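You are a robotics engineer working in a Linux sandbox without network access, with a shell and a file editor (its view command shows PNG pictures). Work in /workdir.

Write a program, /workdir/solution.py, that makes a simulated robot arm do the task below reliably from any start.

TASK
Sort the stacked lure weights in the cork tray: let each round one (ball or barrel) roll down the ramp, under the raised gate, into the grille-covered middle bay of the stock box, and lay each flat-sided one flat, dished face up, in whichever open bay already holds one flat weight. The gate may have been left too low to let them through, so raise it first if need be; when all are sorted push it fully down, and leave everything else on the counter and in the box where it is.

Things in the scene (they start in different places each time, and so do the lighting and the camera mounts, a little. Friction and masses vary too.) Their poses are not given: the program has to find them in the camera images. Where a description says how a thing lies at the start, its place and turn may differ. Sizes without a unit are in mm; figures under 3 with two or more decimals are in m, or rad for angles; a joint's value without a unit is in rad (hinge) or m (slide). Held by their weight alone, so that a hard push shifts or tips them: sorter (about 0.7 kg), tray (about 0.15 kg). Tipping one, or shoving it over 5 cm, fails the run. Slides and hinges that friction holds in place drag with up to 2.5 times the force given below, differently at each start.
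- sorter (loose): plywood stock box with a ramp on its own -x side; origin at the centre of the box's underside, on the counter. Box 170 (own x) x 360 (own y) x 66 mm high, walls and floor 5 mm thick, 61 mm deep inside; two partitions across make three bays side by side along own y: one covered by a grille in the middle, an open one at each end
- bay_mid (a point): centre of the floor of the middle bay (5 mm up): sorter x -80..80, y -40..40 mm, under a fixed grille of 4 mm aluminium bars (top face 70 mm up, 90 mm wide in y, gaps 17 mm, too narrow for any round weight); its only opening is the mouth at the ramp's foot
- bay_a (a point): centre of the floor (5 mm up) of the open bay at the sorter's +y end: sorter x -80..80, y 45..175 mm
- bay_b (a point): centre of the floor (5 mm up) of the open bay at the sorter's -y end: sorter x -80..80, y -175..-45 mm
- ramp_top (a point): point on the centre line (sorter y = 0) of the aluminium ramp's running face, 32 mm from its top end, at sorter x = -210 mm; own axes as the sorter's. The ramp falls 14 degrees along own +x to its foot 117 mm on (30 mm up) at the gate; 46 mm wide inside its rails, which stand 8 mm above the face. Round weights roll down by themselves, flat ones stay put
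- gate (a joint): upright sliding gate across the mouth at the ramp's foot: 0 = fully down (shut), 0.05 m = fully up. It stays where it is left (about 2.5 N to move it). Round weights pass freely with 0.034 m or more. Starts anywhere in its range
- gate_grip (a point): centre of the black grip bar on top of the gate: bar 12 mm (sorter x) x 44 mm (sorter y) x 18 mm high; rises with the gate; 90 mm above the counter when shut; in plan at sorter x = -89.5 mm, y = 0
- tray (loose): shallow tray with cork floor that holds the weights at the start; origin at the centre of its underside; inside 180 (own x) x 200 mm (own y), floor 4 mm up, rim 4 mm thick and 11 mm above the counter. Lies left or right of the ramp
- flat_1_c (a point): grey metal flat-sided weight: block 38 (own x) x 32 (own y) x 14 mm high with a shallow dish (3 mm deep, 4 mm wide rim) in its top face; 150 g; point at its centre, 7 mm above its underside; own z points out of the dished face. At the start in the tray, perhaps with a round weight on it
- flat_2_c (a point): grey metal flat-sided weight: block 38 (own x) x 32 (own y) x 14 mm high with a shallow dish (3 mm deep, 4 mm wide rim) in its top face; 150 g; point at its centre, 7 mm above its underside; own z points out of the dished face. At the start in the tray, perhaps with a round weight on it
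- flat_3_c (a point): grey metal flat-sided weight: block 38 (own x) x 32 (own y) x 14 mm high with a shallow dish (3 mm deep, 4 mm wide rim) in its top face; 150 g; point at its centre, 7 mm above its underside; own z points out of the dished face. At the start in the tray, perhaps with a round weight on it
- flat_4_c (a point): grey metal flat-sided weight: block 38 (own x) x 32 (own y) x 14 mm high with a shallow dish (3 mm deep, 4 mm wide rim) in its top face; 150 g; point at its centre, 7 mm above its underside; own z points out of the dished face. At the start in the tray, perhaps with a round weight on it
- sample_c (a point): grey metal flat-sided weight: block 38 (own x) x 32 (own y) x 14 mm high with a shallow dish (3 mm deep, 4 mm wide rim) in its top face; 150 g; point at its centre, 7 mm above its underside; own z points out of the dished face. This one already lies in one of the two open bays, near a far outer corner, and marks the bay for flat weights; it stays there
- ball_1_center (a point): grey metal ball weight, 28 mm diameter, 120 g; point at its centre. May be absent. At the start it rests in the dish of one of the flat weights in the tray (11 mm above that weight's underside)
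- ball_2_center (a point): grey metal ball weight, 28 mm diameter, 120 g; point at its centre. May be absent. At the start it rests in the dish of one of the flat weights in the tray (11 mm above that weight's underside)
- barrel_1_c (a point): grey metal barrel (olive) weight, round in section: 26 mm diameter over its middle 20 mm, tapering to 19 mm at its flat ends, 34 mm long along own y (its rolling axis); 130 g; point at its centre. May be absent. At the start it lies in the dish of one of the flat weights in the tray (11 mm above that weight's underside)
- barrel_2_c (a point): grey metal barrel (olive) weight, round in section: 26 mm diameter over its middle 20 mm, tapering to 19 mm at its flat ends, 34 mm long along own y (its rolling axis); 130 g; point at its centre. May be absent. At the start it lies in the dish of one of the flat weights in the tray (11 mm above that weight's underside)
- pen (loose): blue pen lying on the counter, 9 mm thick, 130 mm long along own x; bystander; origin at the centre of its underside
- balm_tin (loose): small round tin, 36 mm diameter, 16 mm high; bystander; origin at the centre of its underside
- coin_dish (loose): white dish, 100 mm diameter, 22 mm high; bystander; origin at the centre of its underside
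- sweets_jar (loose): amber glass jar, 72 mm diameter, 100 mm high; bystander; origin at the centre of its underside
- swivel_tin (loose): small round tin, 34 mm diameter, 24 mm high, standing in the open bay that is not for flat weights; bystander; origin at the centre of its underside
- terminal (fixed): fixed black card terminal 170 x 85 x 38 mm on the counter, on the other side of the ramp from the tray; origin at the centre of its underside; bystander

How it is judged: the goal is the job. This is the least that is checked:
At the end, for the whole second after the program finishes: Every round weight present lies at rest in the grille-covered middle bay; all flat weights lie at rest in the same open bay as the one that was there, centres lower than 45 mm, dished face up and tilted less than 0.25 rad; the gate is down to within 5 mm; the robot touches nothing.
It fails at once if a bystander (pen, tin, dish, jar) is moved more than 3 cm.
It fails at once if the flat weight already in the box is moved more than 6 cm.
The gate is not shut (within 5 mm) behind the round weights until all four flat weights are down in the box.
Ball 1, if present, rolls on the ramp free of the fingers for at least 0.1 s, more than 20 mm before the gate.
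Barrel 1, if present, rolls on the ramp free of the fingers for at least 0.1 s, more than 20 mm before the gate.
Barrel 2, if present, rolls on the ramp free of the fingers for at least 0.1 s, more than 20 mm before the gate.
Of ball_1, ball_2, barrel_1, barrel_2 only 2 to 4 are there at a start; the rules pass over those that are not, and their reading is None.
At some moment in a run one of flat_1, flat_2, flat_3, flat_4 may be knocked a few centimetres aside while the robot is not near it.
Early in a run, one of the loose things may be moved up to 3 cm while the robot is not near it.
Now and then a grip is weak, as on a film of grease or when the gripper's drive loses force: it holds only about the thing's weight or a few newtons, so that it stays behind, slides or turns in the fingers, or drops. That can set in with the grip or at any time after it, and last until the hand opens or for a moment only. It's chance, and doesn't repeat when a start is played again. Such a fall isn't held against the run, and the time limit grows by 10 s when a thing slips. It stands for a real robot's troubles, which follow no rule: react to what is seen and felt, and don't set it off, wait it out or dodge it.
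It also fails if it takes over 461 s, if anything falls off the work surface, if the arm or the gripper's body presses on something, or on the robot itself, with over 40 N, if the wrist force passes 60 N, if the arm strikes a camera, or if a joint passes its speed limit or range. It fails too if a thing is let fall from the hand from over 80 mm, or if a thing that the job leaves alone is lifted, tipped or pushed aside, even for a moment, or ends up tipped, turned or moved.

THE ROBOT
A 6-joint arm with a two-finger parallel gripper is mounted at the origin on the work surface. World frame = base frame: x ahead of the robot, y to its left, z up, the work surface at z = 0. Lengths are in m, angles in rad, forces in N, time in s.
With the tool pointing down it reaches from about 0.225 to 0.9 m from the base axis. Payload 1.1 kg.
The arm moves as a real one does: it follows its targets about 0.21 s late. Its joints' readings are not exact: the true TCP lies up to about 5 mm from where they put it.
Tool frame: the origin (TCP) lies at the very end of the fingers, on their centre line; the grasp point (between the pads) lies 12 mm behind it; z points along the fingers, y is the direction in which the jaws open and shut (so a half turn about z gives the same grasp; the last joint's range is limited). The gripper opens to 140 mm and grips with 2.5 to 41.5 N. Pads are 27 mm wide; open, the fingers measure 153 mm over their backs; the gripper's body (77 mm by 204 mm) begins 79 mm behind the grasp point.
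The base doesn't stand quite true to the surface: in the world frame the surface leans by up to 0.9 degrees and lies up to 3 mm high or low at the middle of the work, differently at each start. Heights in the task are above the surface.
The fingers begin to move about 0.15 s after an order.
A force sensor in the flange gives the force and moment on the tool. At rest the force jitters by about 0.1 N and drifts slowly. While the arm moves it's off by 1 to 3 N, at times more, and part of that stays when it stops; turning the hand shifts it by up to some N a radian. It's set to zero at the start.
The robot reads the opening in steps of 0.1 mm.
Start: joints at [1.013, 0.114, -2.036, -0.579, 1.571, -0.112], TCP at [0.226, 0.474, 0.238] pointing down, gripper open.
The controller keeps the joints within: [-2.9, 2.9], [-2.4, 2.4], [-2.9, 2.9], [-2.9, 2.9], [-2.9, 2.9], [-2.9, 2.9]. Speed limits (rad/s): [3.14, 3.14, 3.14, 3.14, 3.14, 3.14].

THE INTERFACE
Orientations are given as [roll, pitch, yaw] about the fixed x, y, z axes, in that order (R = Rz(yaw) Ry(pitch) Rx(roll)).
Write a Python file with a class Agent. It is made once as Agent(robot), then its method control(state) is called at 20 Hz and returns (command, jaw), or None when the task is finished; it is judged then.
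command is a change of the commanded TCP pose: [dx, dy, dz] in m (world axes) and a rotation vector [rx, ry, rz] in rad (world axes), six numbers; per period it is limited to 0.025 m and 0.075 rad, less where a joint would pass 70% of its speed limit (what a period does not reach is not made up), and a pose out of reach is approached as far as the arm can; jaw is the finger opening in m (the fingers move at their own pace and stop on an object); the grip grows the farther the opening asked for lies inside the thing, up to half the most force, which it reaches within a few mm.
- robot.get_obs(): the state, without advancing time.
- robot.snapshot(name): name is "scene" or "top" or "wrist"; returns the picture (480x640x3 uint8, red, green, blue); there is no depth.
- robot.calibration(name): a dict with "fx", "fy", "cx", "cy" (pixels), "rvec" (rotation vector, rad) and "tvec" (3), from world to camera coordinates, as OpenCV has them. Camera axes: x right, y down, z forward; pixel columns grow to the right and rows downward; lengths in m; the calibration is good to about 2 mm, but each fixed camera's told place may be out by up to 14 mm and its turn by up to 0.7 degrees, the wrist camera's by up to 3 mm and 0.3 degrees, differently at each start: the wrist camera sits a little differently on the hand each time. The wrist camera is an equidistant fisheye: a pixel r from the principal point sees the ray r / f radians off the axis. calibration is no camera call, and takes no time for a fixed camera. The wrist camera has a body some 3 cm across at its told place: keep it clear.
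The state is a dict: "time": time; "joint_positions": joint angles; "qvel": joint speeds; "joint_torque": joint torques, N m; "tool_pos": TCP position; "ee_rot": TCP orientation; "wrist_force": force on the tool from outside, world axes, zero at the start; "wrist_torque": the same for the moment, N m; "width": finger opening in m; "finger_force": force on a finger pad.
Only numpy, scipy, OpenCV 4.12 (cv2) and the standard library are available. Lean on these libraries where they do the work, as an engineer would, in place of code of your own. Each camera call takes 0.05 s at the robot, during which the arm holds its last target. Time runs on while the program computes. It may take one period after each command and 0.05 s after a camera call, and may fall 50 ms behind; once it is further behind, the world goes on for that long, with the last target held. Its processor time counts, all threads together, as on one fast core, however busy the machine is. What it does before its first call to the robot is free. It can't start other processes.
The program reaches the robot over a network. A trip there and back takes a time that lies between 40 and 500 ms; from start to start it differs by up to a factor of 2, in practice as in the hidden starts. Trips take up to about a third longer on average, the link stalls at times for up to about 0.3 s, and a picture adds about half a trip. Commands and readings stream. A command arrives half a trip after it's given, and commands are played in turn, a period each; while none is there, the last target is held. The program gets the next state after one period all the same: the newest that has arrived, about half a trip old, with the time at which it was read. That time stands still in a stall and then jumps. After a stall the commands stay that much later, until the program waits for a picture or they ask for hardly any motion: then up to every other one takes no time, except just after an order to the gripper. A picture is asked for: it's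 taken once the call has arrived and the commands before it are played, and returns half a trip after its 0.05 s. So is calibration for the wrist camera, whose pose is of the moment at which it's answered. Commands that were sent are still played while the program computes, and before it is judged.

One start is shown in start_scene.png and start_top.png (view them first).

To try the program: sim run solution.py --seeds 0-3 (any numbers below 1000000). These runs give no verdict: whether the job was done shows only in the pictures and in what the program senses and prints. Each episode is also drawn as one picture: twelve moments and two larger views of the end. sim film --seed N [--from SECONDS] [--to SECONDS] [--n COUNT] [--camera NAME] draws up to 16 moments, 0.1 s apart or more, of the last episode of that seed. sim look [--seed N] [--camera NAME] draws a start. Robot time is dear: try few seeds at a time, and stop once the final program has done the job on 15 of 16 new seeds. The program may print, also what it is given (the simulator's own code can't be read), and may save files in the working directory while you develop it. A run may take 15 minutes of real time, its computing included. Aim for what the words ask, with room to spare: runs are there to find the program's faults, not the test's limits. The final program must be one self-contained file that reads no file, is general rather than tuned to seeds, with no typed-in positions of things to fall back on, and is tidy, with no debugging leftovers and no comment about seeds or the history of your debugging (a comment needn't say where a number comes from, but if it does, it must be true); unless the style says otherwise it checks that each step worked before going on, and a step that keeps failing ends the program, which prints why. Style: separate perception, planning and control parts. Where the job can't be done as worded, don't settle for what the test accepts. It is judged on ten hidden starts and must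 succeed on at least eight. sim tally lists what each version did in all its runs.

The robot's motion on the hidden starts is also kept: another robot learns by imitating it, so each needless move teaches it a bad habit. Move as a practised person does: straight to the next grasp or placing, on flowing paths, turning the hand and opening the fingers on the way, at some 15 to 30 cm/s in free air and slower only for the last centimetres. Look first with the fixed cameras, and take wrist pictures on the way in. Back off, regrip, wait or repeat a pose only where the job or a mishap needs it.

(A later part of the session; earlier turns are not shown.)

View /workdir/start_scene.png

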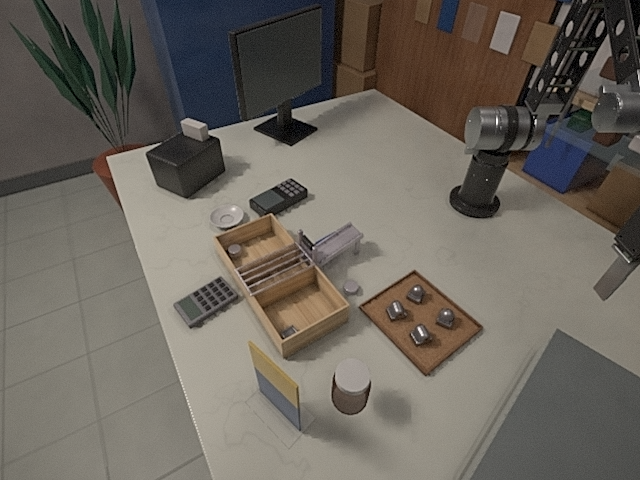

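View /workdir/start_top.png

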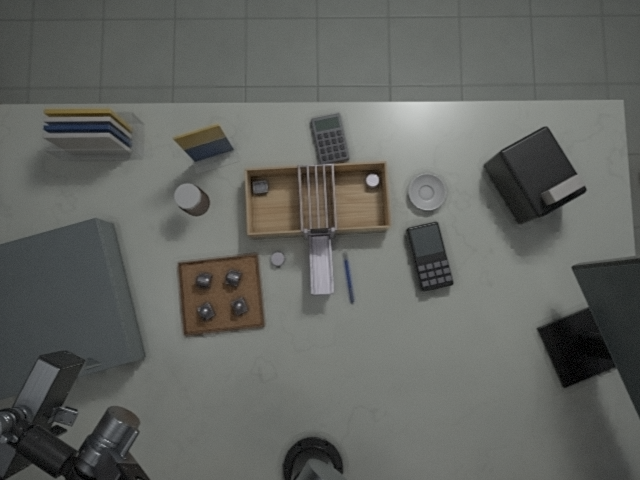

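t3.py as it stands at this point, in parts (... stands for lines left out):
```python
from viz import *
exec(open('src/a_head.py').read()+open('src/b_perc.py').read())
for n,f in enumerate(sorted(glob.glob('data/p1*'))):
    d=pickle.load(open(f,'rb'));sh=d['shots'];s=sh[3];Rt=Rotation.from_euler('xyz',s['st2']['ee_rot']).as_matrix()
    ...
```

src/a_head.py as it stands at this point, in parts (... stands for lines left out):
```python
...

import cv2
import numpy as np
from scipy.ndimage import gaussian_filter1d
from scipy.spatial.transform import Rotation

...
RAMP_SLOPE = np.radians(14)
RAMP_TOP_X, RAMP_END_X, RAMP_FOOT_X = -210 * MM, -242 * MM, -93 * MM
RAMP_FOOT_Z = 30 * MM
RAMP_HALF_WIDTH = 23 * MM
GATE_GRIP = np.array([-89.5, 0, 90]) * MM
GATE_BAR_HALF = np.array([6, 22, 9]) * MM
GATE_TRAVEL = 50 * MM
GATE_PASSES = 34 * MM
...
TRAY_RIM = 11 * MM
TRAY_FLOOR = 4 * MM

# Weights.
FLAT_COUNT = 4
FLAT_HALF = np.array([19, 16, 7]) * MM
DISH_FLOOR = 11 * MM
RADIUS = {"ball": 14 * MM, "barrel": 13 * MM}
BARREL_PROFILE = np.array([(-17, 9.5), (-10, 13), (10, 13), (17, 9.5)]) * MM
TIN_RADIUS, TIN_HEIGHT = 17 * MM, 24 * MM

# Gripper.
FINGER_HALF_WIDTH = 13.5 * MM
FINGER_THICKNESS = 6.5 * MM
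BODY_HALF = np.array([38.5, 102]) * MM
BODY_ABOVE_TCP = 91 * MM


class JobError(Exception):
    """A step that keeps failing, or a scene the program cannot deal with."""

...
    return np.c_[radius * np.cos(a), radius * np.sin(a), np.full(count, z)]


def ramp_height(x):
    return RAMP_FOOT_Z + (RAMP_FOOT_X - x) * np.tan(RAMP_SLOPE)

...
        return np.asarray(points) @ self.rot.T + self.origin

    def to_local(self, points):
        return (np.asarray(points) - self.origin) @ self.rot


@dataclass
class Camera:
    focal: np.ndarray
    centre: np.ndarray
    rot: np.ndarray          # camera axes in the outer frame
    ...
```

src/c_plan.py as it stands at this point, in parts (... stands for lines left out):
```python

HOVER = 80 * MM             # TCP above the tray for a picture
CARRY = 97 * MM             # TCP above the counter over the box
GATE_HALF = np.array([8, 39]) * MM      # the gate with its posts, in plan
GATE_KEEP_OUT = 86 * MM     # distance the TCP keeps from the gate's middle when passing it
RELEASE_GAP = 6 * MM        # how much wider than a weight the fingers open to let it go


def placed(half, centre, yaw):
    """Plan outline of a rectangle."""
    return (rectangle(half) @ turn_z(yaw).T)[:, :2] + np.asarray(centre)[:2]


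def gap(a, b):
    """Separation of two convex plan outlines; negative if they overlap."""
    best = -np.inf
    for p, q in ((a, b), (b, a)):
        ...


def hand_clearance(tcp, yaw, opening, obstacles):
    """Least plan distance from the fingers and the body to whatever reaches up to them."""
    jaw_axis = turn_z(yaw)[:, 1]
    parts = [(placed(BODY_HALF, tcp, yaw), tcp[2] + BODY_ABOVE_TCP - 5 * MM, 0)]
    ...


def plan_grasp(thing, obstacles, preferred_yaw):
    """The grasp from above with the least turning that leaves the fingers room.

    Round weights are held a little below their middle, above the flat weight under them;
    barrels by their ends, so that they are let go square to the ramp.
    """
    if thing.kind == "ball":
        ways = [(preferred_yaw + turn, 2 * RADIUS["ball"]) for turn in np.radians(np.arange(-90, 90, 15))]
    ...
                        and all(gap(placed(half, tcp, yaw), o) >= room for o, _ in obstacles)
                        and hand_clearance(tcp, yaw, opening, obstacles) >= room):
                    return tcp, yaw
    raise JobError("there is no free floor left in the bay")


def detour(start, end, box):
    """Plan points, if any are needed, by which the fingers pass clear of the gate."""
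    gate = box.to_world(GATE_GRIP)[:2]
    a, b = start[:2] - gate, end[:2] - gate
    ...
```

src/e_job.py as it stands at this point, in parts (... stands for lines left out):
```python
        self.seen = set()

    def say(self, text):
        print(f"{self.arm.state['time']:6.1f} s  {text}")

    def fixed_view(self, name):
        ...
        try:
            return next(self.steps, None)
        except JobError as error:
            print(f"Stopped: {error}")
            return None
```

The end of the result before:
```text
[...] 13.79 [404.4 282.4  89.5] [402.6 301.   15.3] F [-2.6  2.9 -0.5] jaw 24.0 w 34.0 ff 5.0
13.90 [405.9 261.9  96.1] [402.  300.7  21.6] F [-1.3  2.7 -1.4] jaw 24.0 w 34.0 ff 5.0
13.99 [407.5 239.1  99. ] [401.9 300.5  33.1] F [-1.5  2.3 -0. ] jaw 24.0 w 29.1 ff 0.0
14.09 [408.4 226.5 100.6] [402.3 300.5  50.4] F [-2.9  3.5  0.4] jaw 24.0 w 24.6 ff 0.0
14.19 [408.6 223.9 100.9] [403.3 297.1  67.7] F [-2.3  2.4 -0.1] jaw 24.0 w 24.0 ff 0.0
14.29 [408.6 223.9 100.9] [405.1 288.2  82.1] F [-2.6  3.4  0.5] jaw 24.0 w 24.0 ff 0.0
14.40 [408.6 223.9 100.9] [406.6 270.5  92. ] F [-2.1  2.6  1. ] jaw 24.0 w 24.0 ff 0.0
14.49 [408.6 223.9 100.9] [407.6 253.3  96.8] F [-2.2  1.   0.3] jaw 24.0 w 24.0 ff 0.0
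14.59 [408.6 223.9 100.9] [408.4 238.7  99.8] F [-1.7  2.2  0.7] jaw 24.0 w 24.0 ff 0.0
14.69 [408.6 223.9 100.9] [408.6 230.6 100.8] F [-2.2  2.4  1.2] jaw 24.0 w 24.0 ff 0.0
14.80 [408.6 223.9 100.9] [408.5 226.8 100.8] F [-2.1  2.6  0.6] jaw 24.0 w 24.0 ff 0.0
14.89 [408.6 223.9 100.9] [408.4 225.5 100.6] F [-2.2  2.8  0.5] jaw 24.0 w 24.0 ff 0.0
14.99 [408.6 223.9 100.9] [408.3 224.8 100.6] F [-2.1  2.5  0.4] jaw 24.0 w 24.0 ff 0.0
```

```bash
cd /workdir; cat > gt.py <<'E'
exec(open('rp.py').read())
G=[]
for f in sorted(glob.glob('data/r_*')):
    r=Run(f);L=r.d['log'];w=[x for x in r.shots if x['cam']=='wrist'];t0=w[-1]['st']['time']
    seg=[st for st,_,_ in L if st['time']>t0];z=np.array([s['tool_pos'][2] for s in seg]);ff=np.array([s['finger_force'] for s in seg]);
    if ff.max()<.5: print(f,'no push');continue
    i=np.argmax(ff>.6);g1=(z[i]+z[i-1])/2-z.min()
    held=[st['tool_pos'][2] for st,_,_ in L if .011<st['width']<.0125 and st['finger_force']>10 and st['time']<25]
    g0=g1-(held[-1]-held[0]) if held else g1
    print(f,'g0 %.1f g1 %.1f'%(g0*1e3,g1*1e3))
    sc=[x for x in r.shots if x['cam']=='scene']
    for k,x in enumerate(sc[:2]):
        v=r.view(x);G.append(('scene',f,v,track(v,box_edges,r.box,[.05,.05,.02,.3,.01,.01],.05),g1 if k else g0))
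    n=0
    for x in w[:6]:
        p=r.box.to_local(x['st']['tool_pos'])
        if abs(p[1])<.04 and -.25<p[0]<0 and n<2:
            v=r.view(x);g90=x['st']['ee_rot'][2]>1;n+=not g90;G.append(('g90' if g90 else 'ramp',f,v,track(v,box_edges,r.box,SG,.045),g0 if g90 else g1))
pickle.dump([(a,b,v.image,v.camera.__dict__,fr.params,g) for a,b,v,fr,g in G],open('gt.pkl','wb'))
E
python3 gt.py; cat > gt2.py <<'E'
exec(open('rp.py').read())
G=[(a,b,View(im,Camera(**c)),Frame(p),g) for a,b,im,c,p,g in pickle.load(open('gt.pkl','rb'))]
I=[]
for k in ('scene','g90','ramp'):
    print(k,np.array([measure_gate(v,b)[0]-g for a,_,v,b,g in G if a==k])*1000)
for a,f,v,b,g in G:
    if a=='ramp' and len(I)>27:continue
    z=12 if a=='scene' else 3;im=canvas(v.image,z);im=np.uint8(255*(im/255)**.7);[line(im,v.camera,b.to_world(rectangle(GATE_BAR_HALF,g+dz)+GATE_GRIP),(0,0,255),True,z) for dz in (-.009,.009)]
    I.append((a,crop(im,v.camera,b.to_world(GATE_GRIP+g*UP),168//z,z)))
cv2.imwrite('m.png',grid([i for k in ('scene','g90','ramp') for a,i in I if a==k],6))
E
python3 gt2.py
```

View /workdir/m.png

```text
data/r_0053555.pkl g0 4.7 g1 44.7
data/r_0084051.pkl g0 12.3 g1 39.0
data/r_0146214.pkl g0 47.5 g1 47.5
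data/r_0197013.pkl g0 10.4 g1 43.7
data/r_0287147.pkl g0 18.6 g1 41.5
data/r_0478325.pkl g0 3.1 g1 41.9
data/r_0479422.pkl no push
data/r_0598287.pkl g0 21.8 g1 40.5
scene [ 2.33  3.27 12.74  3.97  5.48  5.63  6.34  4.41  4.51  2.92  3.13  0.24  0.55]
g90 [-2.67  2.74 -3.37  0.41 -0.08  1.24]
ramp [  1.27   0.27   1.97   3.48   4.48   1.34   2.34 -43.49 -44.49   3.13   2.13   2.55   2.55]
```

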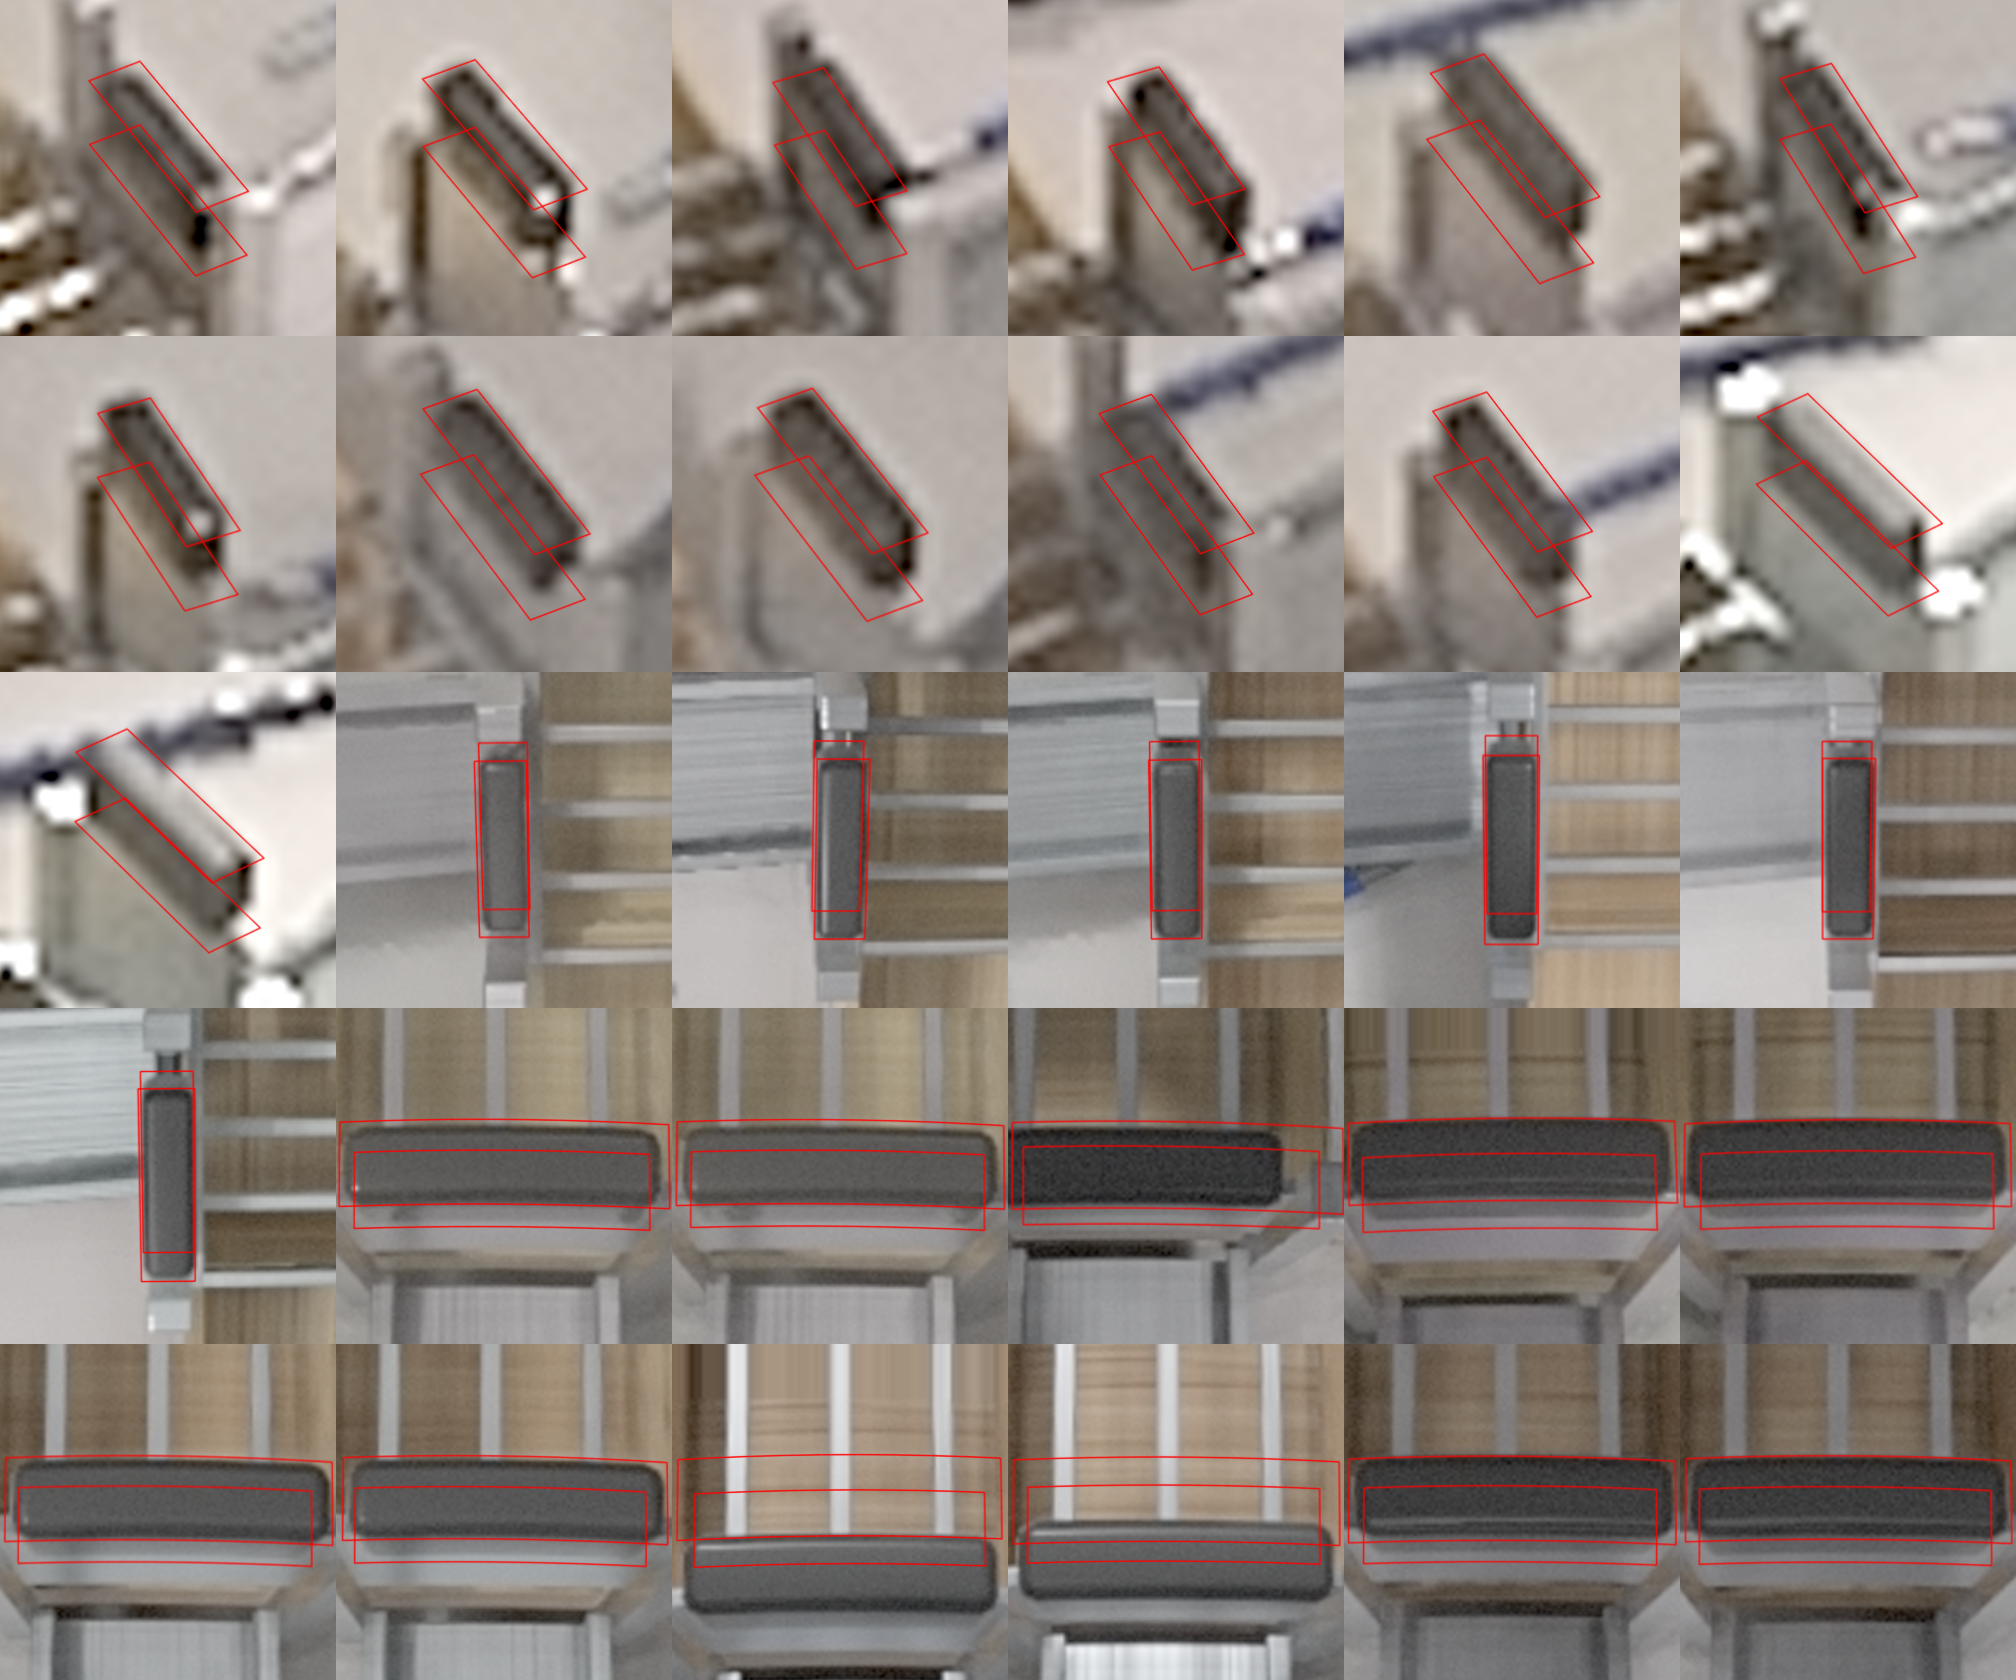

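```bash
cd /workdir; mkdir -p old; cp -r src old/src1; python3 - <<'E'
s=open('src/a_head.py').read()
s=s.replace("""RAMP_HALF_WIDTH = 23 * MM
""","""RAMP_HALF_WIDTH = 23 * MM
RAIL_HEIGHT = 8 * MM
""").replace("""GATE_BAR_HALF =""","""GATE_HALF = np.array([8, 39]) * MM          # the gate with its posts, in plan
GATE_BAR_HALF =""")
s=s.replace("""# Weights.
""","""# Weights and tins.
""").replace("""DISH_FLOOR = 11 * MM
""","""DISH_HALF = np.array([15, 12]) * MM
DISH_FLOOR = 11 * MM
BLOCKS = {"flat": FLAT_HALF,                # half sizes of a flat weight as it may lie
          "flat on its side": FLAT_HALF[[0, 2, 1]],
          "flat on its end": FLAT_HALF[[1, 2, 0]]}
""").replace("TIN_RADIUS, TIN_HEIGHT = 17 * MM, 24 * MM",'TINS = {"swivel tin": (17 * MM, 12 * MM), "balm tin": (18 * MM, 8 * MM)}    # radius, half height')
s=s.replace("BODY_ABOVE_TCP = 91 * MM\n","BODY_ABOVE_TCP = 91 * MM\nFULL_OPENING = 140 * MM\nREACH = (0.24, 0.86)\n")
s=s.replace("from scipy.ndimage import gaussian_filter1d","from scipy.ndimage import gaussian_filter1d, maximum_filter")
s=s.replace('''def ramp_height(x):''','''def sides(corners):
    return list(zip(corners, np.roll(corners, -1, 0)))


def plan_distance(a, b):
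    return float(np.hypot(a[0] - b[0], a[1] - b[1]))


def ramp_height(x):''')
s=s.replace('''        return (np.asarray(points) - self.origin) @ self.rot
''','''        return (np.asarray(points) - self.origin) @ self.rot

    def covers(self, point, half, centre=(0.0, 0.0)):
        """Whether a world point lies over a rectangle of this frame."""
        return bool((np.abs(self.to_local(point)[:2] - centre) <= half).all())
''')
s+='''
@dataclass(eq=False)
class Thing:
    """A weight or a tin, by its centre in the world; a barrel's axis is its own y."""
    kind: str
    centre: np.ndarray
    yaw: float = 0.0
    rider: "Thing" = None        # the round weight that lies on a flat one
    misfit: float = 0.0          # share of its outline that the picture contradicts

    @property
    def group(self):
        return "round" if self.kind in RADIUS else "flat" if self.kind in BLOCKS else "tin"

    def with_rider(self):
        return [self, self.rider] if self.rider else [self]

    def top_face(self):
        height = half_height(self.kind)
        face = (circle(TINS[self.kind][0], height) if self.kind in TINS
                else rectangle(BLOCKS[self.kind], height))
        return face @ turn_z(self.yaw).T + self.centre

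    def surface(self):
        """Points whose convex hull is the thing."""
        if self.kind in RADIUS:
            return ROUND_POINTS[self.kind] @ turn_z(self.yaw).T + self.centre
        face = self.top_face()
        return np.vstack([face, face - 2 * half_height(self.kind) * UP])


ROUND_POINTS = {
    "ball": np.vstack([circle(RADIUS["ball"] * np.cos(a), RADIUS["ball"] * np.sin(a), 24)
                       for a in np.linspace(-0.9, 0.9, 9)]),
    "barrel": np.vstack([circle(r, y, 20)[:, [0, 2, 1]] for y, r in BARREL_PROFILE])}


def half_height(kind):
    return RADIUS[kind] if kind in RADIUS else BLOCKS[kind][2] if kind in BLOCKS else TINS[kind][1]

'''
open('src/a_head.py','w').write(s)

s=open('src/b_perc.py').read()
s=s[:s.index("# ----------------------------------------------------------------------------------------\n# Perception: box, tray")]
s=s.replace('''def search_edges(view, edges, project, params, grids, reach, full=1.0):
    """The point of a grid of changes to `params` that lays most model points on an edge."""''','''def search_edges(view, edges, project, params, grids, reach, blur=1.5, full=1.0):
    """The point of a grid of changes to `params` that lays most model points on an edge.

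    `reach` and `blur` are in pixels; a slope of `full` counts as a whole edge.
    """''').replace("gaussian_filter1d(np.minimum(strength / full, 1), 3, axis=1)","gaussian_filter1d(np.minimum(strength / full, 1) ** 2, 2 * blur, axis=1)")
s=s.replace("[[0]] * 3, 24, 3.0)","[[0]] * 3, 24, full=3.0)")
s=s.replace('''    def area(self, corners):
        """Mask of the pixels inside a convex outline given in the world."""''','''    def area(self, corners):
        """Mask of the pixels inside the hull of a closed line given in the world."""''')
s=s.replace("BEARINGS","BEARINGS")
s+='''# ----------------------------------------------------------------------------------------
# Perception: box, tray and gate
# ----------------------------------------------------------------------------------------

LEVEL = (0.05, 0.05, 1e-5, 0.3, 1e-5, 1e-5)          # how far a fit may stray, from the top
OBLIQUE = (0.05, 0.05, 0.02, 0.3, 0.01, 0.01)        # and from the scene camera
BEARINGS = circle(1.0, count=20)[:, :2]


def part_of(a, b, start=0.03, stop=0.97):
    return a + start * (b - a), a + stop * (b - a)


def silhouette(half, height, eye):
    """The upper or lower edge of each side of a block, whichever outlines it from `eye`."""
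    segments = []
    for a, b in sides(rectangle(half)):
        lift = 0 * UP if np.cross(b - a, UP) @ (eye - a) > 0 else height * UP
        segments.append(part_of(a + lift, b + lift))
    return segments


def tray_edges(eye):
    return Edges(4 * MM, warm=silhouette(TRAY_HALF, TRAY_RIM, eye))


def box_edges(eye):
    """The box's outline, the inner edges of its rim and, from close by, the grille's bars."""
    end_a, near, end_b, far = silhouette(BOX_HALF, BOX_HEIGHT, eye)
    warm, light = [end_a, end_b, far, part_of(*near, 0, 0.36), part_of(*near, 0.64, 1)], []
    for side in (1, -1):
        rim = sides(rectangle(BAY_HALF, BOX_HEIGHT, (0, side * BAY_Y)))
        light += [part_of(b, a) for a, b in rim if max(abs(a[1]), abs(b[1])) > BAY_Y]
    if eye[2] < 0.5:
        for y, s in itertools.product(GRILLE_BARS[1:-1], (1, -1)):
            warm.append([(x * s, y + s * 2.3 * MM, GRILLE_TOP) for x in (-0.07, 0.07)])
    return Edges(5 * MM, warm, light)


def track(view, model, frame, sigma, span=0.045):
    """Find the box or the tray near `frame`; None if its edges are not there.

    It is taken to be where it was unless a search within `span` finds a clearly better place.
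    """
    def project(params, points):
        return view.camera.project(Frame(params).to_world(points))

    def edges(params):
        return model(Frame(params).to_local(view.camera.position))

    scale, params = view.camera.scale_at(frame.origin), frame.params
    for reach, count in ((span, 23), (span / 6, 11)):
        shifts = np.linspace(-reach, reach, count)
        grids = [shifts, shifts, [0], np.linspace(-3 * reach, 3 * reach, 11), [0], [0]]
        params = search_edges(view, edges(params), project, params, grids,
                              int(1.8 * reach * scale) + 5, max(1.2, reach * scale / count))
    (stayed, stayed_support), (moved, moved_support) = (
        fit_edges(view, edges(start), project, start, frame.params, sigma)
        for start in (frame.params, params))
    if max(stayed_support, moved_support) < 0.35:
        return None
    return Frame(moved if moved_support > stayed_support + 0.03 else stayed)


def find_box_and_tray(view):
    """Both frames from the top picture: the warm rectangles of their sizes."""
    cell = 5 * MM
    x, y = np.meshgrid(np.arange(0.1, 0.95, cell), np.arange(-0.65, 0.65, cell))
    frames = []
    for model, half, height, turn in ((box_edges, BOX_HALF, BOX_HEIGHT, 0.8),
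                                      (tray_edges, TRAY_HALF, TRAY_RIM, 1.55)):
        points = np.stack([x, y, np.full_like(x, height)], -1)
        warm = np.float32(sample(view.chroma, view.camera.project(points)) > 0.1)
        for box in frames:
            warm[(np.abs(box.to_local(points)[..., :2]) < BOX_HALF + 0.01).all(-1)] = 0
        best_score, best = 0.4, None
        for yaw in np.arange(-turn, turn, 0.07):
            kernel = np.zeros((91, 91), np.float32)
            for grow, value in ((0.015, -0.5), (0, 1)):
                corners = (rectangle(half + grow) @ turn_z(yaw).T)[:, :2] / cell + 45
                cv2.fillConvexPoly(kernel, np.int32(corners * 16), value, shift=4)
            score = cv2.filter2D(warm, -1, kernel / kernel[kernel > 0].sum())
            at = np.unravel_index(score.argmax(), score.shape)
            if score[at] > best_score:
                best_score, best = score[at], Frame([x[at], y[at], 0, yaw, 0, 0])
        frames.append(best and track(view, model, best, LEVEL, 0.025))
        if frames[-1] is None:
            raise JobError("the top camera does not show the box and the tray")
    return frames


def measure_gate(view, box):
    """How far the gate is raised: the height at which its grip bar stands out most.

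    Only the bar's upper part looks dark; its flanks mirror what is around them.
    """
    rounding = 2.5 * MM
    scale = view.camera.scale_at(box.to_world(GATE_GRIP))
    corners = cuboid(GATE_BAR_HALF - rounding - 3.5 * MM * UP) + GATE_GRIP + 3.5 * MM * UP
    slack = np.array(list(itertools.product((-1, -0.5, 0, 0.5, 1), repeat=2)))
    lifts, scores = np.arange(-3 * MM, GATE_TRAVEL + 3 * MM, MM), []
    for lift in lifts:
        pixels = view.camera.project(box.to_world(corners + lift * UP))
        grown = (pixels[:, None] + rounding * scale * BEARINGS[::2]).reshape(-1, 2)
        points, out = outline_points(grown, 60)
        points = points + max(0.7, MM * scale) * slack[:, None]
        inner, outer = (sample(view.light, points + s * out) for s in (-1.2, 1.2))
        contrast = np.clip(np.log((outer + 0.1) / (inner + 0.1)), -0.2, 0.4)
        contrast *= sample(view.clear, points, cv2.INTER_NEAREST)
        scores.append((contrast.mean(1) * (1 - 0.08 * (slack ** 2).sum(1))).max())
    return float(np.clip(lifts[gaussian_filter1d(scores, 1).argmax()], 0, GATE_TRAVEL))


def ramp_profile(view, box):
    """Places along the ramp's centre line, and the light there."""
    x = np.arange(RAMP_END_X + 8 * MM, RAMP_FOOT_X - 8 * MM, 2 * MM)
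    lines = [np.c_[x, np.full_like(x, y), ramp_height(x) + 10 * MM] for y in (-7 * MM, 0, 7 * MM)]
    light = sample(view.light, view.camera.project(box.to_world(lines))).mean(0)
    return x, gaussian_filter1d(np.log(light + 0.1), 2)


# ----------------------------------------------------------------------------------------
# Perception: weights on cork or wood
# ----------------------------------------------------------------------------------------

TRAY_KINDS = ("flat", "flat+ball", "flat+barrel", "ball", "barrel")


def polygon_sides(corners):
    """Outward normals and offsets of a level face's outline in the picture."""
    along = np.concatenate([corners[1:], corners[:1]]) - corners
    normals = along[:, ::-1] * (-1, 1) / np.hypot(along[:, :1], along[:, 1:])
    return normals, (normals * corners).sum(1)


def round_sides(camera, thing):
    """Outward normals and offsets of a round weight's outline in the picture."""
    pixels = camera.project(thing.surface())
    axis = pixels[40] - pixels[20] if thing.kind == "barrel" else np.array([1.0, 0.0])
    axis = axis / np.hypot(*axis)
    normals = BEARINGS @ [axis, (-axis[1], axis[0])]
    return normals, (pixels @ normals.T).max(0)


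def nudged(thing, step):
    """A thing moved by x and y in mm and a turn of about 1 mm at its rim; then its rider."""
    centre, yaw = thing.centre + MM * np.array([step[0], step[1], 0]), thing.yaw + step[2] / 20
    rider = thing.rider
    if rider:
        room = np.array([7, 4]) * MM
        offset = (rider.centre - thing.centre) @ turn_z(thing.yaw)
        offset[:2] = np.clip(offset[:2] + MM * step[3:5], -room, room)
        rider = Thing(rider.kind, centre + turn_z(yaw) @ offset, yaw)
    return Thing(thing.kind, centre, yaw, rider)


class Patch:
    """The pixels around some grey things on a floor, to be explained by drawing models.

    Greyness is 0 on cork or wood and 1 on a level metal face. Upright faces mirror the
    floor and read low; a round weight fades from its top to about half at its outline.
    """

    def __init__(self, camera, frame, floor, pixels, greyness, stride):
        self.camera, self.frame, self.floor = camera, frame, floor
        self.pixels, self.greyness = np.float32(pixels.T), np.float32(greyness)
        self.scale = camera.scale_at(frame.to_world(camera.on_plane(pixels.mean(0), frame, floor + 0.014)))
        self.pixel_area = (stride / self.scale) ** 2

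    def outside(self, normals, offsets):
        """How far each pixel lies outside a convex outline."""
        return (np.float32(normals) @ self.pixels - np.float32(offsets)[:, None]).max(0)

    def draw(self, thing, canvas):
        if thing.kind in RADIUS:
            normals, offsets = round_sides(self.camera, thing)
            radius = RADIUS[thing.kind]
            middle, crown = self.camera.project([thing.centre, thing.centre + 0.3 * radius * UP])
            core = self.outside(normals, offsets + normals @ (crown - middle)) / (radius * self.scale)
            shade = 0.58 + 0.38 * np.clip(-0.2 - 2.2 * core, 0, 1)
        else:
            top, bottom = np.split(self.camera.project(thing.surface()), 2)
            normals, offsets = polygon_sides(top)
            flanks = self.outside(normals, np.maximum(offsets, (bottom @ normals.T).max(0))) < 0
            canvas = np.where(flanks, np.maximum(canvas, np.minimum(self.greyness, 0.3)), canvas)
            shade = 1.0
        canvas = canvas + (shade - canvas) * (0.5 - 0.5 * np.tanh(self.outside(normals, offsets) / 1.3))
        return self.draw(thing.rider, canvas) if thing.rider else canvas

    def draw_all(self, things):
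        canvas = np.zeros_like(self.greyness)
        for thing in things:
            canvas = self.draw(thing, canvas)
        return canvas

    def misfit(self, canvas):
        """The area that a drawing gets wrong."""
        return float(((canvas - self.greyness) ** 2).sum()) * self.pixel_area

    def mottle(self, thing):
        """How unevenly grey a flat weight's top is: a round one on it mirrors the floor."""
        depth = -self.outside(*polygon_sides(self.camera.project(thing.top_face())))
        inside = self.greyness[depth > max(2.5 * MM * self.scale, 2.5)]
        return 1 - np.percentile(inside, 6) if len(inside) > 15 else 0.0

    def doubt(self, thing):
        """Extra misfit for a bare flat weight with a mottled top, and less for an even one."""
        if thing.kind != "flat" or thing.rider or not self.camera.fisheye:
            return 0.0
        return np.interp(self.mottle(thing), (0.08, 0.22), (-60, 40)) * MM ** 2

    def refine(self, thing, canvas, rounds):
        """Levenberg-Marquardt fit of one thing, drawn over `canvas`: (cost, thing)."""
        count = 5 if thing.rider else 3
        drawn, damping = self.draw(thing, canvas), 0.02
        for _ in range(rounds):
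            jacobian = np.stack([self.draw(nudged(thing, step), canvas) - drawn
                                 for step in 0.3 * np.eye(count)]) / 0.3
            normal = jacobian @ jacobian.T
            step = np.linalg.solve(normal + damping * (np.diag(np.diag(normal)) + np.eye(count)),
                                   jacobian @ (self.greyness - drawn))
            trial = nudged(thing, np.clip(1.4 * step, -6, 6))
            trial_drawn = self.draw(trial, canvas)
            if self.misfit(trial_drawn) < self.misfit(drawn):
                thing, drawn = trial, trial_drawn
            else:
                damping = 10 * damping + 0.3
            if np.abs(step).max() < 0.1:
                break
        return self.misfit(drawn) + self.doubt(thing), thing

    def refine_each(self, things):
        things = list(things)
        for i, thing in enumerate(things):
            things[i] = self.refine(thing, self.draw_all(things[:i] + things[i + 1:]), 6)[1]
        return things

    def guesses(self, pixel, yaw, kinds):
        """Starting points for everything that a grey spot at a pixel might be."""
        for kind, _, rider in (k.partition("+") for k in kinds):
            height = half_height(kind)
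            spot = self.camera.on_plane(pixel, self.frame, self.floor + (0.02 if rider else 1.6 * height))
            centre = self.frame.to_world([spot[0], spot[1], self.floor + height])
            for turn in ((0,) if kind == "ball" or kind in TINS else (0, np.pi / 2)):
                thing = Thing(kind, centre, yaw + turn)
                if rider:
                    above = DISH_FLOOR - height + RADIUS[rider]
                    thing.rider = Thing(rider, centre + above * UP, yaw + turn)
                yield thing

    def best_guess(self, canvas, left, kinds):
        """The single thing that best accounts for the unexplained pixels `left`."""
        some = left[::1 + len(left) // 400]
        apart = np.linalg.norm(some[:, None] - some[None], axis=-1) / self.scale
        crowd = (apart < 16 * MM).sum(1) - 0.6 * ((apart > 24 * MM) & (apart < 34 * MM)).sum(1)
        near = left[np.linalg.norm(left - some[crowd.argmax()], axis=1) < 27 * MM * self.scale]
        outline = [self.camera.on_plane(p, self.frame, self.floor + 0.014)[:2] / MM
                   for p in cv2.convexHull(near)[:, 0]]
        yaw = self.frame.yaw + np.radians(cv2.minAreaRect(np.float32(outline))[2])
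        fits = sorted((self.refine(g, canvas, 2) for g in self.guesses(near.mean(0), yaw, kinds)),
                      key=lambda fit: fit[0])
        return min((self.refine(thing, canvas, 7) for _, thing in fits[:3]), key=lambda fit: fit[0])

    def add_things(self, things, kinds):
        """Add things to a list for as long as they explain grey that is left over."""
        while len(things) < 7:
            canvas = self.draw_all(things)
            left = self.pixels.T[self.greyness - canvas > 0.55]
            if len(left) * self.pixel_area < 130 * MM ** 2:
                break
            cost, thing = self.best_guess(canvas, left, kinds)
            if cost - self.doubt(thing) > self.misfit(canvas) - 90 * MM ** 2:
                break
            things = things + [thing]
        return self.refine_each(things) if len(things) > 1 else things

    def explain(self, kinds, known):
        """The things that account for the patch: the known ones if they still fit best."""
        def cost(things):
            return self.misfit(self.draw_all(things)) + sum(self.doubt(t) + 30 * MM ** 2 for t in things)

        options = []
        if known:
            things = self.refine_each(known)
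            if (self.misfit(self.draw_all(things)) < len(things) * 40 * MM ** 2
                    and all(t.kind == "flat" and (self.mottle(t) > 0.15) == bool(t.rider) for t in things)):
                return self.rated(things)
            options.append(self.add_things(things, kinds))
        options.append(self.add_things([], kinds))
        return self.rated(min(options, key=cost))

    def rated(self, things):
        wrong = (self.draw_all(things) - self.greyness) ** 2
        for thing in things:
            own = self.draw_all([thing]) > 0.4
            thing.misfit = float(wrong[own].mean()) if own.any() else 1.0
        return things


def floor_chroma(view, region):
    return np.percentile(view.chroma[region], 70)


def find_things(view, frame, floor, region, kinds, known=(), bridge=0.0):
    """The grey things on the floor of the tray or a bay.

    `region` masks the pixels that show that floor or things on it; grey spots less than
    `bridge` apart are taken together.
    """
    if region.sum() < 100:
        return []
    camera, warm = view.camera, floor_chroma(view, region)
    scale = camera.scale_at(frame.origin)
    grey = cv2.morphologyEx(np.uint8(region & (view.chroma < 0.45 * warm)), cv2.MORPH_OPEN, np.ones((3, 3)))
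    joined = cv2.dilate(grey, np.ones((int(bridge * scale) | 1,) * 2))
    count, labels, boxes, _ = cv2.connectedComponentsWithStats(joined)
    stride, pad, things = (2 if scale > 900 else 1), int(9 * MM * scale), []
    for label in range(1, count):
        left, top, width, height, size = boxes[label]
        if size < 150 * (MM * scale) ** 2:
            continue
        v, u = np.mgrid[max(top - pad, 0):min(top + height + pad, region.shape[0]):stride,
                        max(left - pad, 0):min(left + width + pad, region.shape[1]):stride]
        use = region[v, u] & np.isin(labels[v, u], (0, label))
        u, v = u[use], v[use]
        chroma = view.chroma[v, u]
        metal = min(np.percentile(chroma[grey[v, u] > 0], 30), 0.15 * warm)
        patch = Patch(camera, frame, floor, np.c_[u, v], np.clip((warm - chroma) / (warm - metal), 0, 1), stride)
        own = np.uint8(labels == label)
        things += patch.explain(kinds, [t for t in known if share_in(own, camera, t) > 0.4])
    return things


def share_in(mask, camera, thing):
    """The share of a thing's picture that lies in a mask."""
    points = np.vstack([t.surface() if t.kind in RADIUS else t.top_face() for t in thing.with_rider()])
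    outline, _ = outline_points(camera.project(points), 24)
    middle = outline.mean(0)
    rings = np.stack([middle + k * (outline - middle) for k in (0.95, 0.75, 0.4)])
    return float(sample(np.uint8(mask), rings, cv2.INTER_NEAREST).mean())


def tray_region(view, tray):
    return (view.area(tray.to_world(rectangle(TRAY_INSIDE + 2 * MM, TRAY_RIM))) & view.clear) > 0


def bay_region(view, box, half, y):
    """Pixels that look into a bay, past the grille's bars and the gate."""
    region = view.area(box.to_world(rectangle(half - MM, BOX_HEIGHT, (0, y)))) & view.clear
    gate_top = GATE_GRIP[2] + GATE_TRAVEL + GATE_BAR_HALF[2]
    blocks = [(GATE_HALF, (GATE_GRIP[0], 0), gate_top)]
    blocks += [((BOX_HALF[0], 3.2 * MM), (0, bar), GRILLE_TOP) for bar in GRILLE_BARS]
    for size, centre, top in blocks:
        corners = np.vstack([rectangle(size, z, centre) for z in (BOX_HEIGHT, top)])
        region[view.area(box.to_world(corners)) > 0] = 0
    return region > 0


def dish_contrast(view, thing):
    """How plainly the dish's two short edges show on a flat weight's top."""
    steps, along = np.arange(-2.5, 2.1, 0.5) * MM, np.linspace(-9, 9, 13) * MM
    contrasts = []
    for end in (1, -1):
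        x, y = np.meshgrid(end * (DISH_HALF[0] + steps), along)
        points = np.stack([x, y, np.full_like(x, FLAT_HALF[2])], -1) @ turn_z(thing.yaw).T + thing.centre
        profile = sample(view.light, view.camera.project(points)).mean(0)
        contrasts.append(np.ptp(profile) / (profile.mean() + 0.05))
    return max(contrasts)


# ----------------------------------------------------------------------------------------
# Perception: a weight that fell on the counter, the ramp or the grille
# ----------------------------------------------------------------------------------------

def changed_spots(view, reference, frame):
    """Places, in a frame, where something of a weight's size differs between two top pictures."""
    now, before = (np.log(v.light + 0.1) for v in (view, reference))
    now = now - np.median(now - before)
    near = np.ones((3, 3))
    change = np.maximum(cv2.erode(before, near) - now, now - cv2.dilate(before, near)).clip(0, 0.5)
    size = 8 * MM * view.camera.scale_at(frame.origin)
    blobs = cv2.GaussianBlur(change, (0, 0), size) - cv2.GaussianBlur(change, (0, 0), 3 * size)
    peaks = np.argwhere((blobs == maximum_filter(blobs, int(8 * size))) & (blobs > 0.04))
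    return [(blobs[v, u], view.camera.on_plane((u, v), frame, 0.012)) for v, u in peaks]


class OutlineMatcher:
    """Finds a known shape by its edges alone, for grey things on a grey ground."""
    BINS = 12

    def __init__(self, view):
        self.view = view
        light = cv2.GaussianBlur(np.log(view.light + 0.15), (0, 0), 0.6)
        gx, gy = (cv2.Sobel(light, -1, *d) / 8 * cv2.erode(view.clear, np.ones((5, 5))) for d in ((1, 0), (0, 1)))
        self.slope = np.hypot(gx, gy)
        sharp = self.slope > 0.75 * cv2.dilate(self.slope, np.ones((5, 5)))
        strength = np.minimum(self.slope / 0.07, 1) * sharp
        angle = np.arctan2(gy, gx)
        self.maps = [np.pad(strength * np.cos(angle - k * np.pi / self.BINS) ** 8, 200) for k in range(self.BINS)]

    def match(self, thing, span):
        """The best shift of a thing within `span`: (score, shifted thing)."""
        camera = self.view.camera
        points, normals = outline_points(camera.project(thing.surface()), 64)
        if thing.kind not in RADIUS:
            face = outline_points(camera.project(thing.top_face()), 48)
            points, normals = np.vstack([points, face[0]]), np.vstack([normals, face[1]])
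        bins = np.round(np.arctan2(normals[:, 1], normals[:, 0]) / np.pi * self.BINS).astype(int) % self.BINS
        reach = min(int(span * camera.scale_at(thing.centre)), 100)
        points = np.int32(np.round(points.clip(-90, (730, 570)))) + 200
        score = sum(self.maps[k][v - reach:v + reach + 1, u - reach:u + reach + 1]
                    for (u, v), k in zip(points, bins)) / len(points)
        score = cv2.GaussianBlur(np.float32(score), (0, 0), 0.7)
        v, u = np.unravel_index(score.argmax(), score.shape)
        pixel = camera.project(thing.centre) + (u - reach, v - reach)
        centre = camera.on_plane(pixel, Frame(np.zeros(6)), thing.centre[2])
        return float(score[v, u]), Thing(thing.kind, centre, thing.yaw)

    def find(self, kinds, ground, span):
        """The best of some kinds of thing lying within `span` of a point: (score, thing)."""
        fits = []
        for kind in kinds:
            turns = [0.0] if kind == "ball" or kind in TINS else np.radians(np.arange(0, 180, 6))
            rough = sorted((self.match(Thing(kind, ground + half_height(kind) * UP, yaw), span)
                            for yaw in turns), key=lambda fit: -fit[0])
            fits += [self.match(replace(thing, yaw=thing.yaw + turn), 5 * MM)
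                     for _, thing in rough[:4] for turn in (-0.05, 0, 0.05)]
        return max(fits, key=lambda fit: fit[0])

    def clutter(self, thing, radius):
        """Plan points of sharp edges around a thing that are not its own."""
        camera = self.view.camera
        ring = self.view.area(circle(radius) + thing.centre)
        ring[cv2.dilate(self.view.area(thing.surface()), np.ones((11, 11))) > 0] = 0
        pixels = np.argwhere((ring > 0) & (self.slope > 0.1))[::3, ::-1]
        points = [camera.on_plane(p, Frame(np.zeros(6)), thing.centre[2])[:2] for p in pixels]
        cells, counts = np.unique(np.round(np.reshape(points, (-1, 2)) / 0.006), axis=0, return_counts=True)
        return cells[counts > 1] * 0.006


# ----------------------------------------------------------------------------------------
# Perception: the cameras, and what is known of the scene
# ----------------------------------------------------------------------------------------

class Cameras:
    """Takes pictures; the first wrist picture, fingers wide open, also calibrates that camera."""

    def __init__(self, robot):
        self.robot, self.mount, self.calibrated = robot, None, False

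    def fixed(self, name):
        return View(self.robot.snapshot(name), Camera.from_calibration(self.robot.calibration(name)))

    def read_mount(self):
        """The wrist camera's told pose in the tool frame; the arm must be at rest."""
        camera = Camera.from_calibration(self.robot.calibration("wrist"), fisheye=True)
        state = self.robot.get_obs()
        back = Rotation.from_euler("xyz", state["ee_rot"]).as_matrix().T
        self.mount = camera.moved(back, -back @ state["tool_pos"])

    def wrist(self, holding):
        """A wrist picture and the state it was taken in; the arm must be at rest."""
        image, state = self.robot.snapshot("wrist"), self.robot.get_obs()
        if not self.calibrated:
            self.mount, self.calibrated = calibrate_wrist(image, self.mount, state["width"]), True
        hidden = hand_outlines(self.mount, state["width"])
        if holding:
            load = self.mount.project(cuboid(np.array([23, 20, 13]) * MM) - 4 * MM * UP)
            hidden.append(cv2.convexHull(np.float32(load))[:, 0])
        rot = Rotation.from_euler("xyz", state["ee_rot"]).as_matrix()
        return View(image, self.mount.moved(rot, state["tool_pos"]), hidden), state


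class Place:
    """The tray or an open bay, with the things known to lie in it."""

    def __init__(self, name, floor, half, rim, y=0.0):
        self.name, self.floor, self.half, self.rim, self.centre = name, floor, half, rim, (0.0, y)
        self.frame = None
        self.things = []         # all that are known
        self.seen = []           # those of them that the last picture showed whole
        self.glimpsed = []       # other grey shapes in that picture

    def count(self, group):
        return sum(t.group == group for thing in self.things for t in thing.with_rider())

    def covers(self, point, margin=0.0):
        return self.frame.covers(point, self.half + margin, self.centre)

    def move_to(self, frame):
        for thing in self.things:
            for t in thing.with_rider():
                t.centre = frame.to_world(self.frame.to_local(t.centre))
                t.yaw += frame.yaw - self.frame.yaw
        self.frame = frame

    def region(self, view, frame):
        if self.name == "tray":
            return tray_region(view, frame)
        return bay_region(view, frame, self.half, self.centre[1])

    def update(self, view, kinds):
        """Take over what a picture shows whole, and keep what it hides."""
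        camera, region = view.camera, self.region(view, self.frame)
        found = find_things(view, self.frame, self.floor, region, kinds, self.things)
        found = [t for t in found if self.covers(t.centre, -5 * MM)]
        self.seen = [t for t in found if t.misfit < 0.12 and share_in(region, camera, t) > 0.88]
        empty = region & (view.chroma > 0.6 * floor_chroma(view, region)) if region.any() else region
        kept = [t for t in self.things
                if share_in(empty, camera, t) < 0.1 + 0.4 * share_in(region, camera, t)
                and all(plan_distance(t.centre, s.centre) > 24 * MM for s in self.seen)]
        self.things = self.seen + kept
        self.glimpsed = [t for t in found if all(plan_distance(t.centre, k.centre) > 12 * MM for k in self.things)]

    def remove(self, thing):
        self.things = [t for t in self.things if t is not thing]
        for other in self.things:
            if other.rider is thing:
                other.rider = None


class Scene:
    """Where the box, the tray and the weights are, as last seen."""

    def __init__(self, top):
        self.reference = top
        self.top_box, self.top_tray = find_box_and_tray(top)     # as the top camera places them
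        self.tray = Place("tray", TRAY_FLOOR, TRAY_INSIDE, TRAY_RIM)
        bays = [Place("bay", BOX_FLOOR, BAY_HALF, BOX_HEIGHT, side * BAY_Y) for side in (1, -1)]
        self.tray.frame, bays[0].frame, bays[1].frame = self.top_tray, self.top_box, self.top_box
        for place in (self.tray, *bays):
            kinds = TRAY_KINDS if place is self.tray else ("flat", "swivel tin")
            place.things = find_things(top, place.frame, place.floor, place.region(top, place.frame), kinds)
        bays.sort(key=lambda bay: bay.count("tin") - bay.count("flat"))
        self.bay, self.tin_bay = bays
        if self.bay.count("flat") - self.bay.count("tin") == self.tin_bay.count("flat") - self.tin_bay.count("tin"):
            raise JobError("cannot tell which bay holds the flat weight")
        self.empty_ramp = ramp_profile(top, self.top_box)[1]
        self.lean, self.measured = np.zeros(2), set()

    @property
    def box(self):
        return self.bay.frame

    def locate(self, view, place):
        """Refine the frame of the tray, or of the box, from a wrist picture."""
        start = Frame(np.r_[place.frame.params[:4], self.lean])
        lean_sigma = 0.002 if self.measured else 0.008
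        sigma = (0.03, 0.03, 1.5 * MM if place.name in self.measured else 5 * MM, 0.2, lean_sigma, lean_sigma)
        frame = track(view, tray_edges if place is self.tray else box_edges, start, sigma,
                      0.04 if place.name in self.measured else 0.055)
        if frame is None:
            return False
        self.measured.add(place.name)
        self.lean = frame.params[4:]
        for moved in ((self.tray,) if place is self.tray else (self.bay, self.tin_bay)):
            moved.move_to(frame)
        return True

    def gate_lift(self, view):
        """The gate's height from a scene picture; None if the box cannot be made out."""
        box = track(view, box_edges, self.box, OBLIQUE, 0.06)
        return box and measure_gate(view, box)

    def stuck_on_ramp(self, top):
        """Where a top picture shows something on the ramp, or None."""
        self.top_box = track(top, box_edges, self.top_box, LEVEL) or self.top_box
        x, light = ramp_profile(top, self.top_box)
        change = light - self.empty_ramp
        change -= np.median(change)
        self.dbg = (change.min(), change.max())
        if change.min() > -0.25:
            return None
        x = x[change.argmin()]
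        return self.box.to_world([x, 0, ramp_height(x)])

    def rounds_in_middle(self, view):
        region = bay_region(view, self.box, MID_BAY_HALF, 0.0)
        found = find_things(view, self.box, BOX_FLOOR, region, tuple(RADIUS), bridge=12 * MM)
        return sum(t.misfit < 0.2 for t in found)

    def ground_at(self, point):
        """What lies under a point: a Place or "ramp", "grille" or "counter"; and its surface."""
        for place in (self.tray, self.bay, self.tin_bay):
            if place.covers(point, 4 * MM):
                return place, place.frame.to_world(np.r_[place.frame.to_local(point)[:2], place.floor])
        x, y, _ = self.box.to_local(point)
        if abs(y) < RAMP_HALF_WIDTH + 3 * MM and RAMP_END_X < x < -BOX_HALF[0]:
            return "ramp", self.box.to_world([x, y, ramp_height(x)])
        if self.box.covers(point, BOX_HALF):
            return "grille", self.box.to_world([x, y, GRILLE_TOP])
        nearest = min((self.box, self.tray.frame), key=lambda frame: plan_distance(frame.origin, point))
        return "counter", nearest.to_world(np.r_[nearest.to_local(point)[:2], 0])

    def strays(self, top, group):
        """Places where a top picture, with the arm as at the start, may show a lost weight."""
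        self.top_box = track(top, box_edges, self.top_box, LEVEL) or self.top_box
        self.top_tray = track(top, tray_edges, self.top_tray, LEVEL) or self.top_tray
        spots = []
        for place, frame in ((self.tray, self.top_tray), (self.bay, self.top_box), (self.tin_bay, self.top_box)):
            known = [t for thing in place.things for t in thing.with_rider()]
            for thing in find_things(top, frame, place.floor, place.region(top, frame), ("flat", "ball")):
                point = place.frame.to_world(frame.to_local(thing.centre))
                if all(plan_distance(point, t.centre) > 20 * MM for t in known):
                    spots.append((1.0, point))
        for strength, local in changed_spots(top, self.reference, self.top_box):
            point = self.box.to_world(local)
            ground, _ = self.ground_at(point)
            if ground in ("counter", "ramp") or (ground == "grille" and group == "flat"):
                spots.append((strength, point))
        spots.sort(key=lambda spot: -spot[0])
        return [point for _, point in spots if REACH[0] < np.hypot(*point[:2]) < REACH[1]]

'''
open('src/b_perc.py','w').write(s)
E
cat > src/c_plan.py <<'E'

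# ----------------------------------------------------------------------------------------
# Planning: grasps, places to lay things, routes
# ----------------------------------------------------------------------------------------

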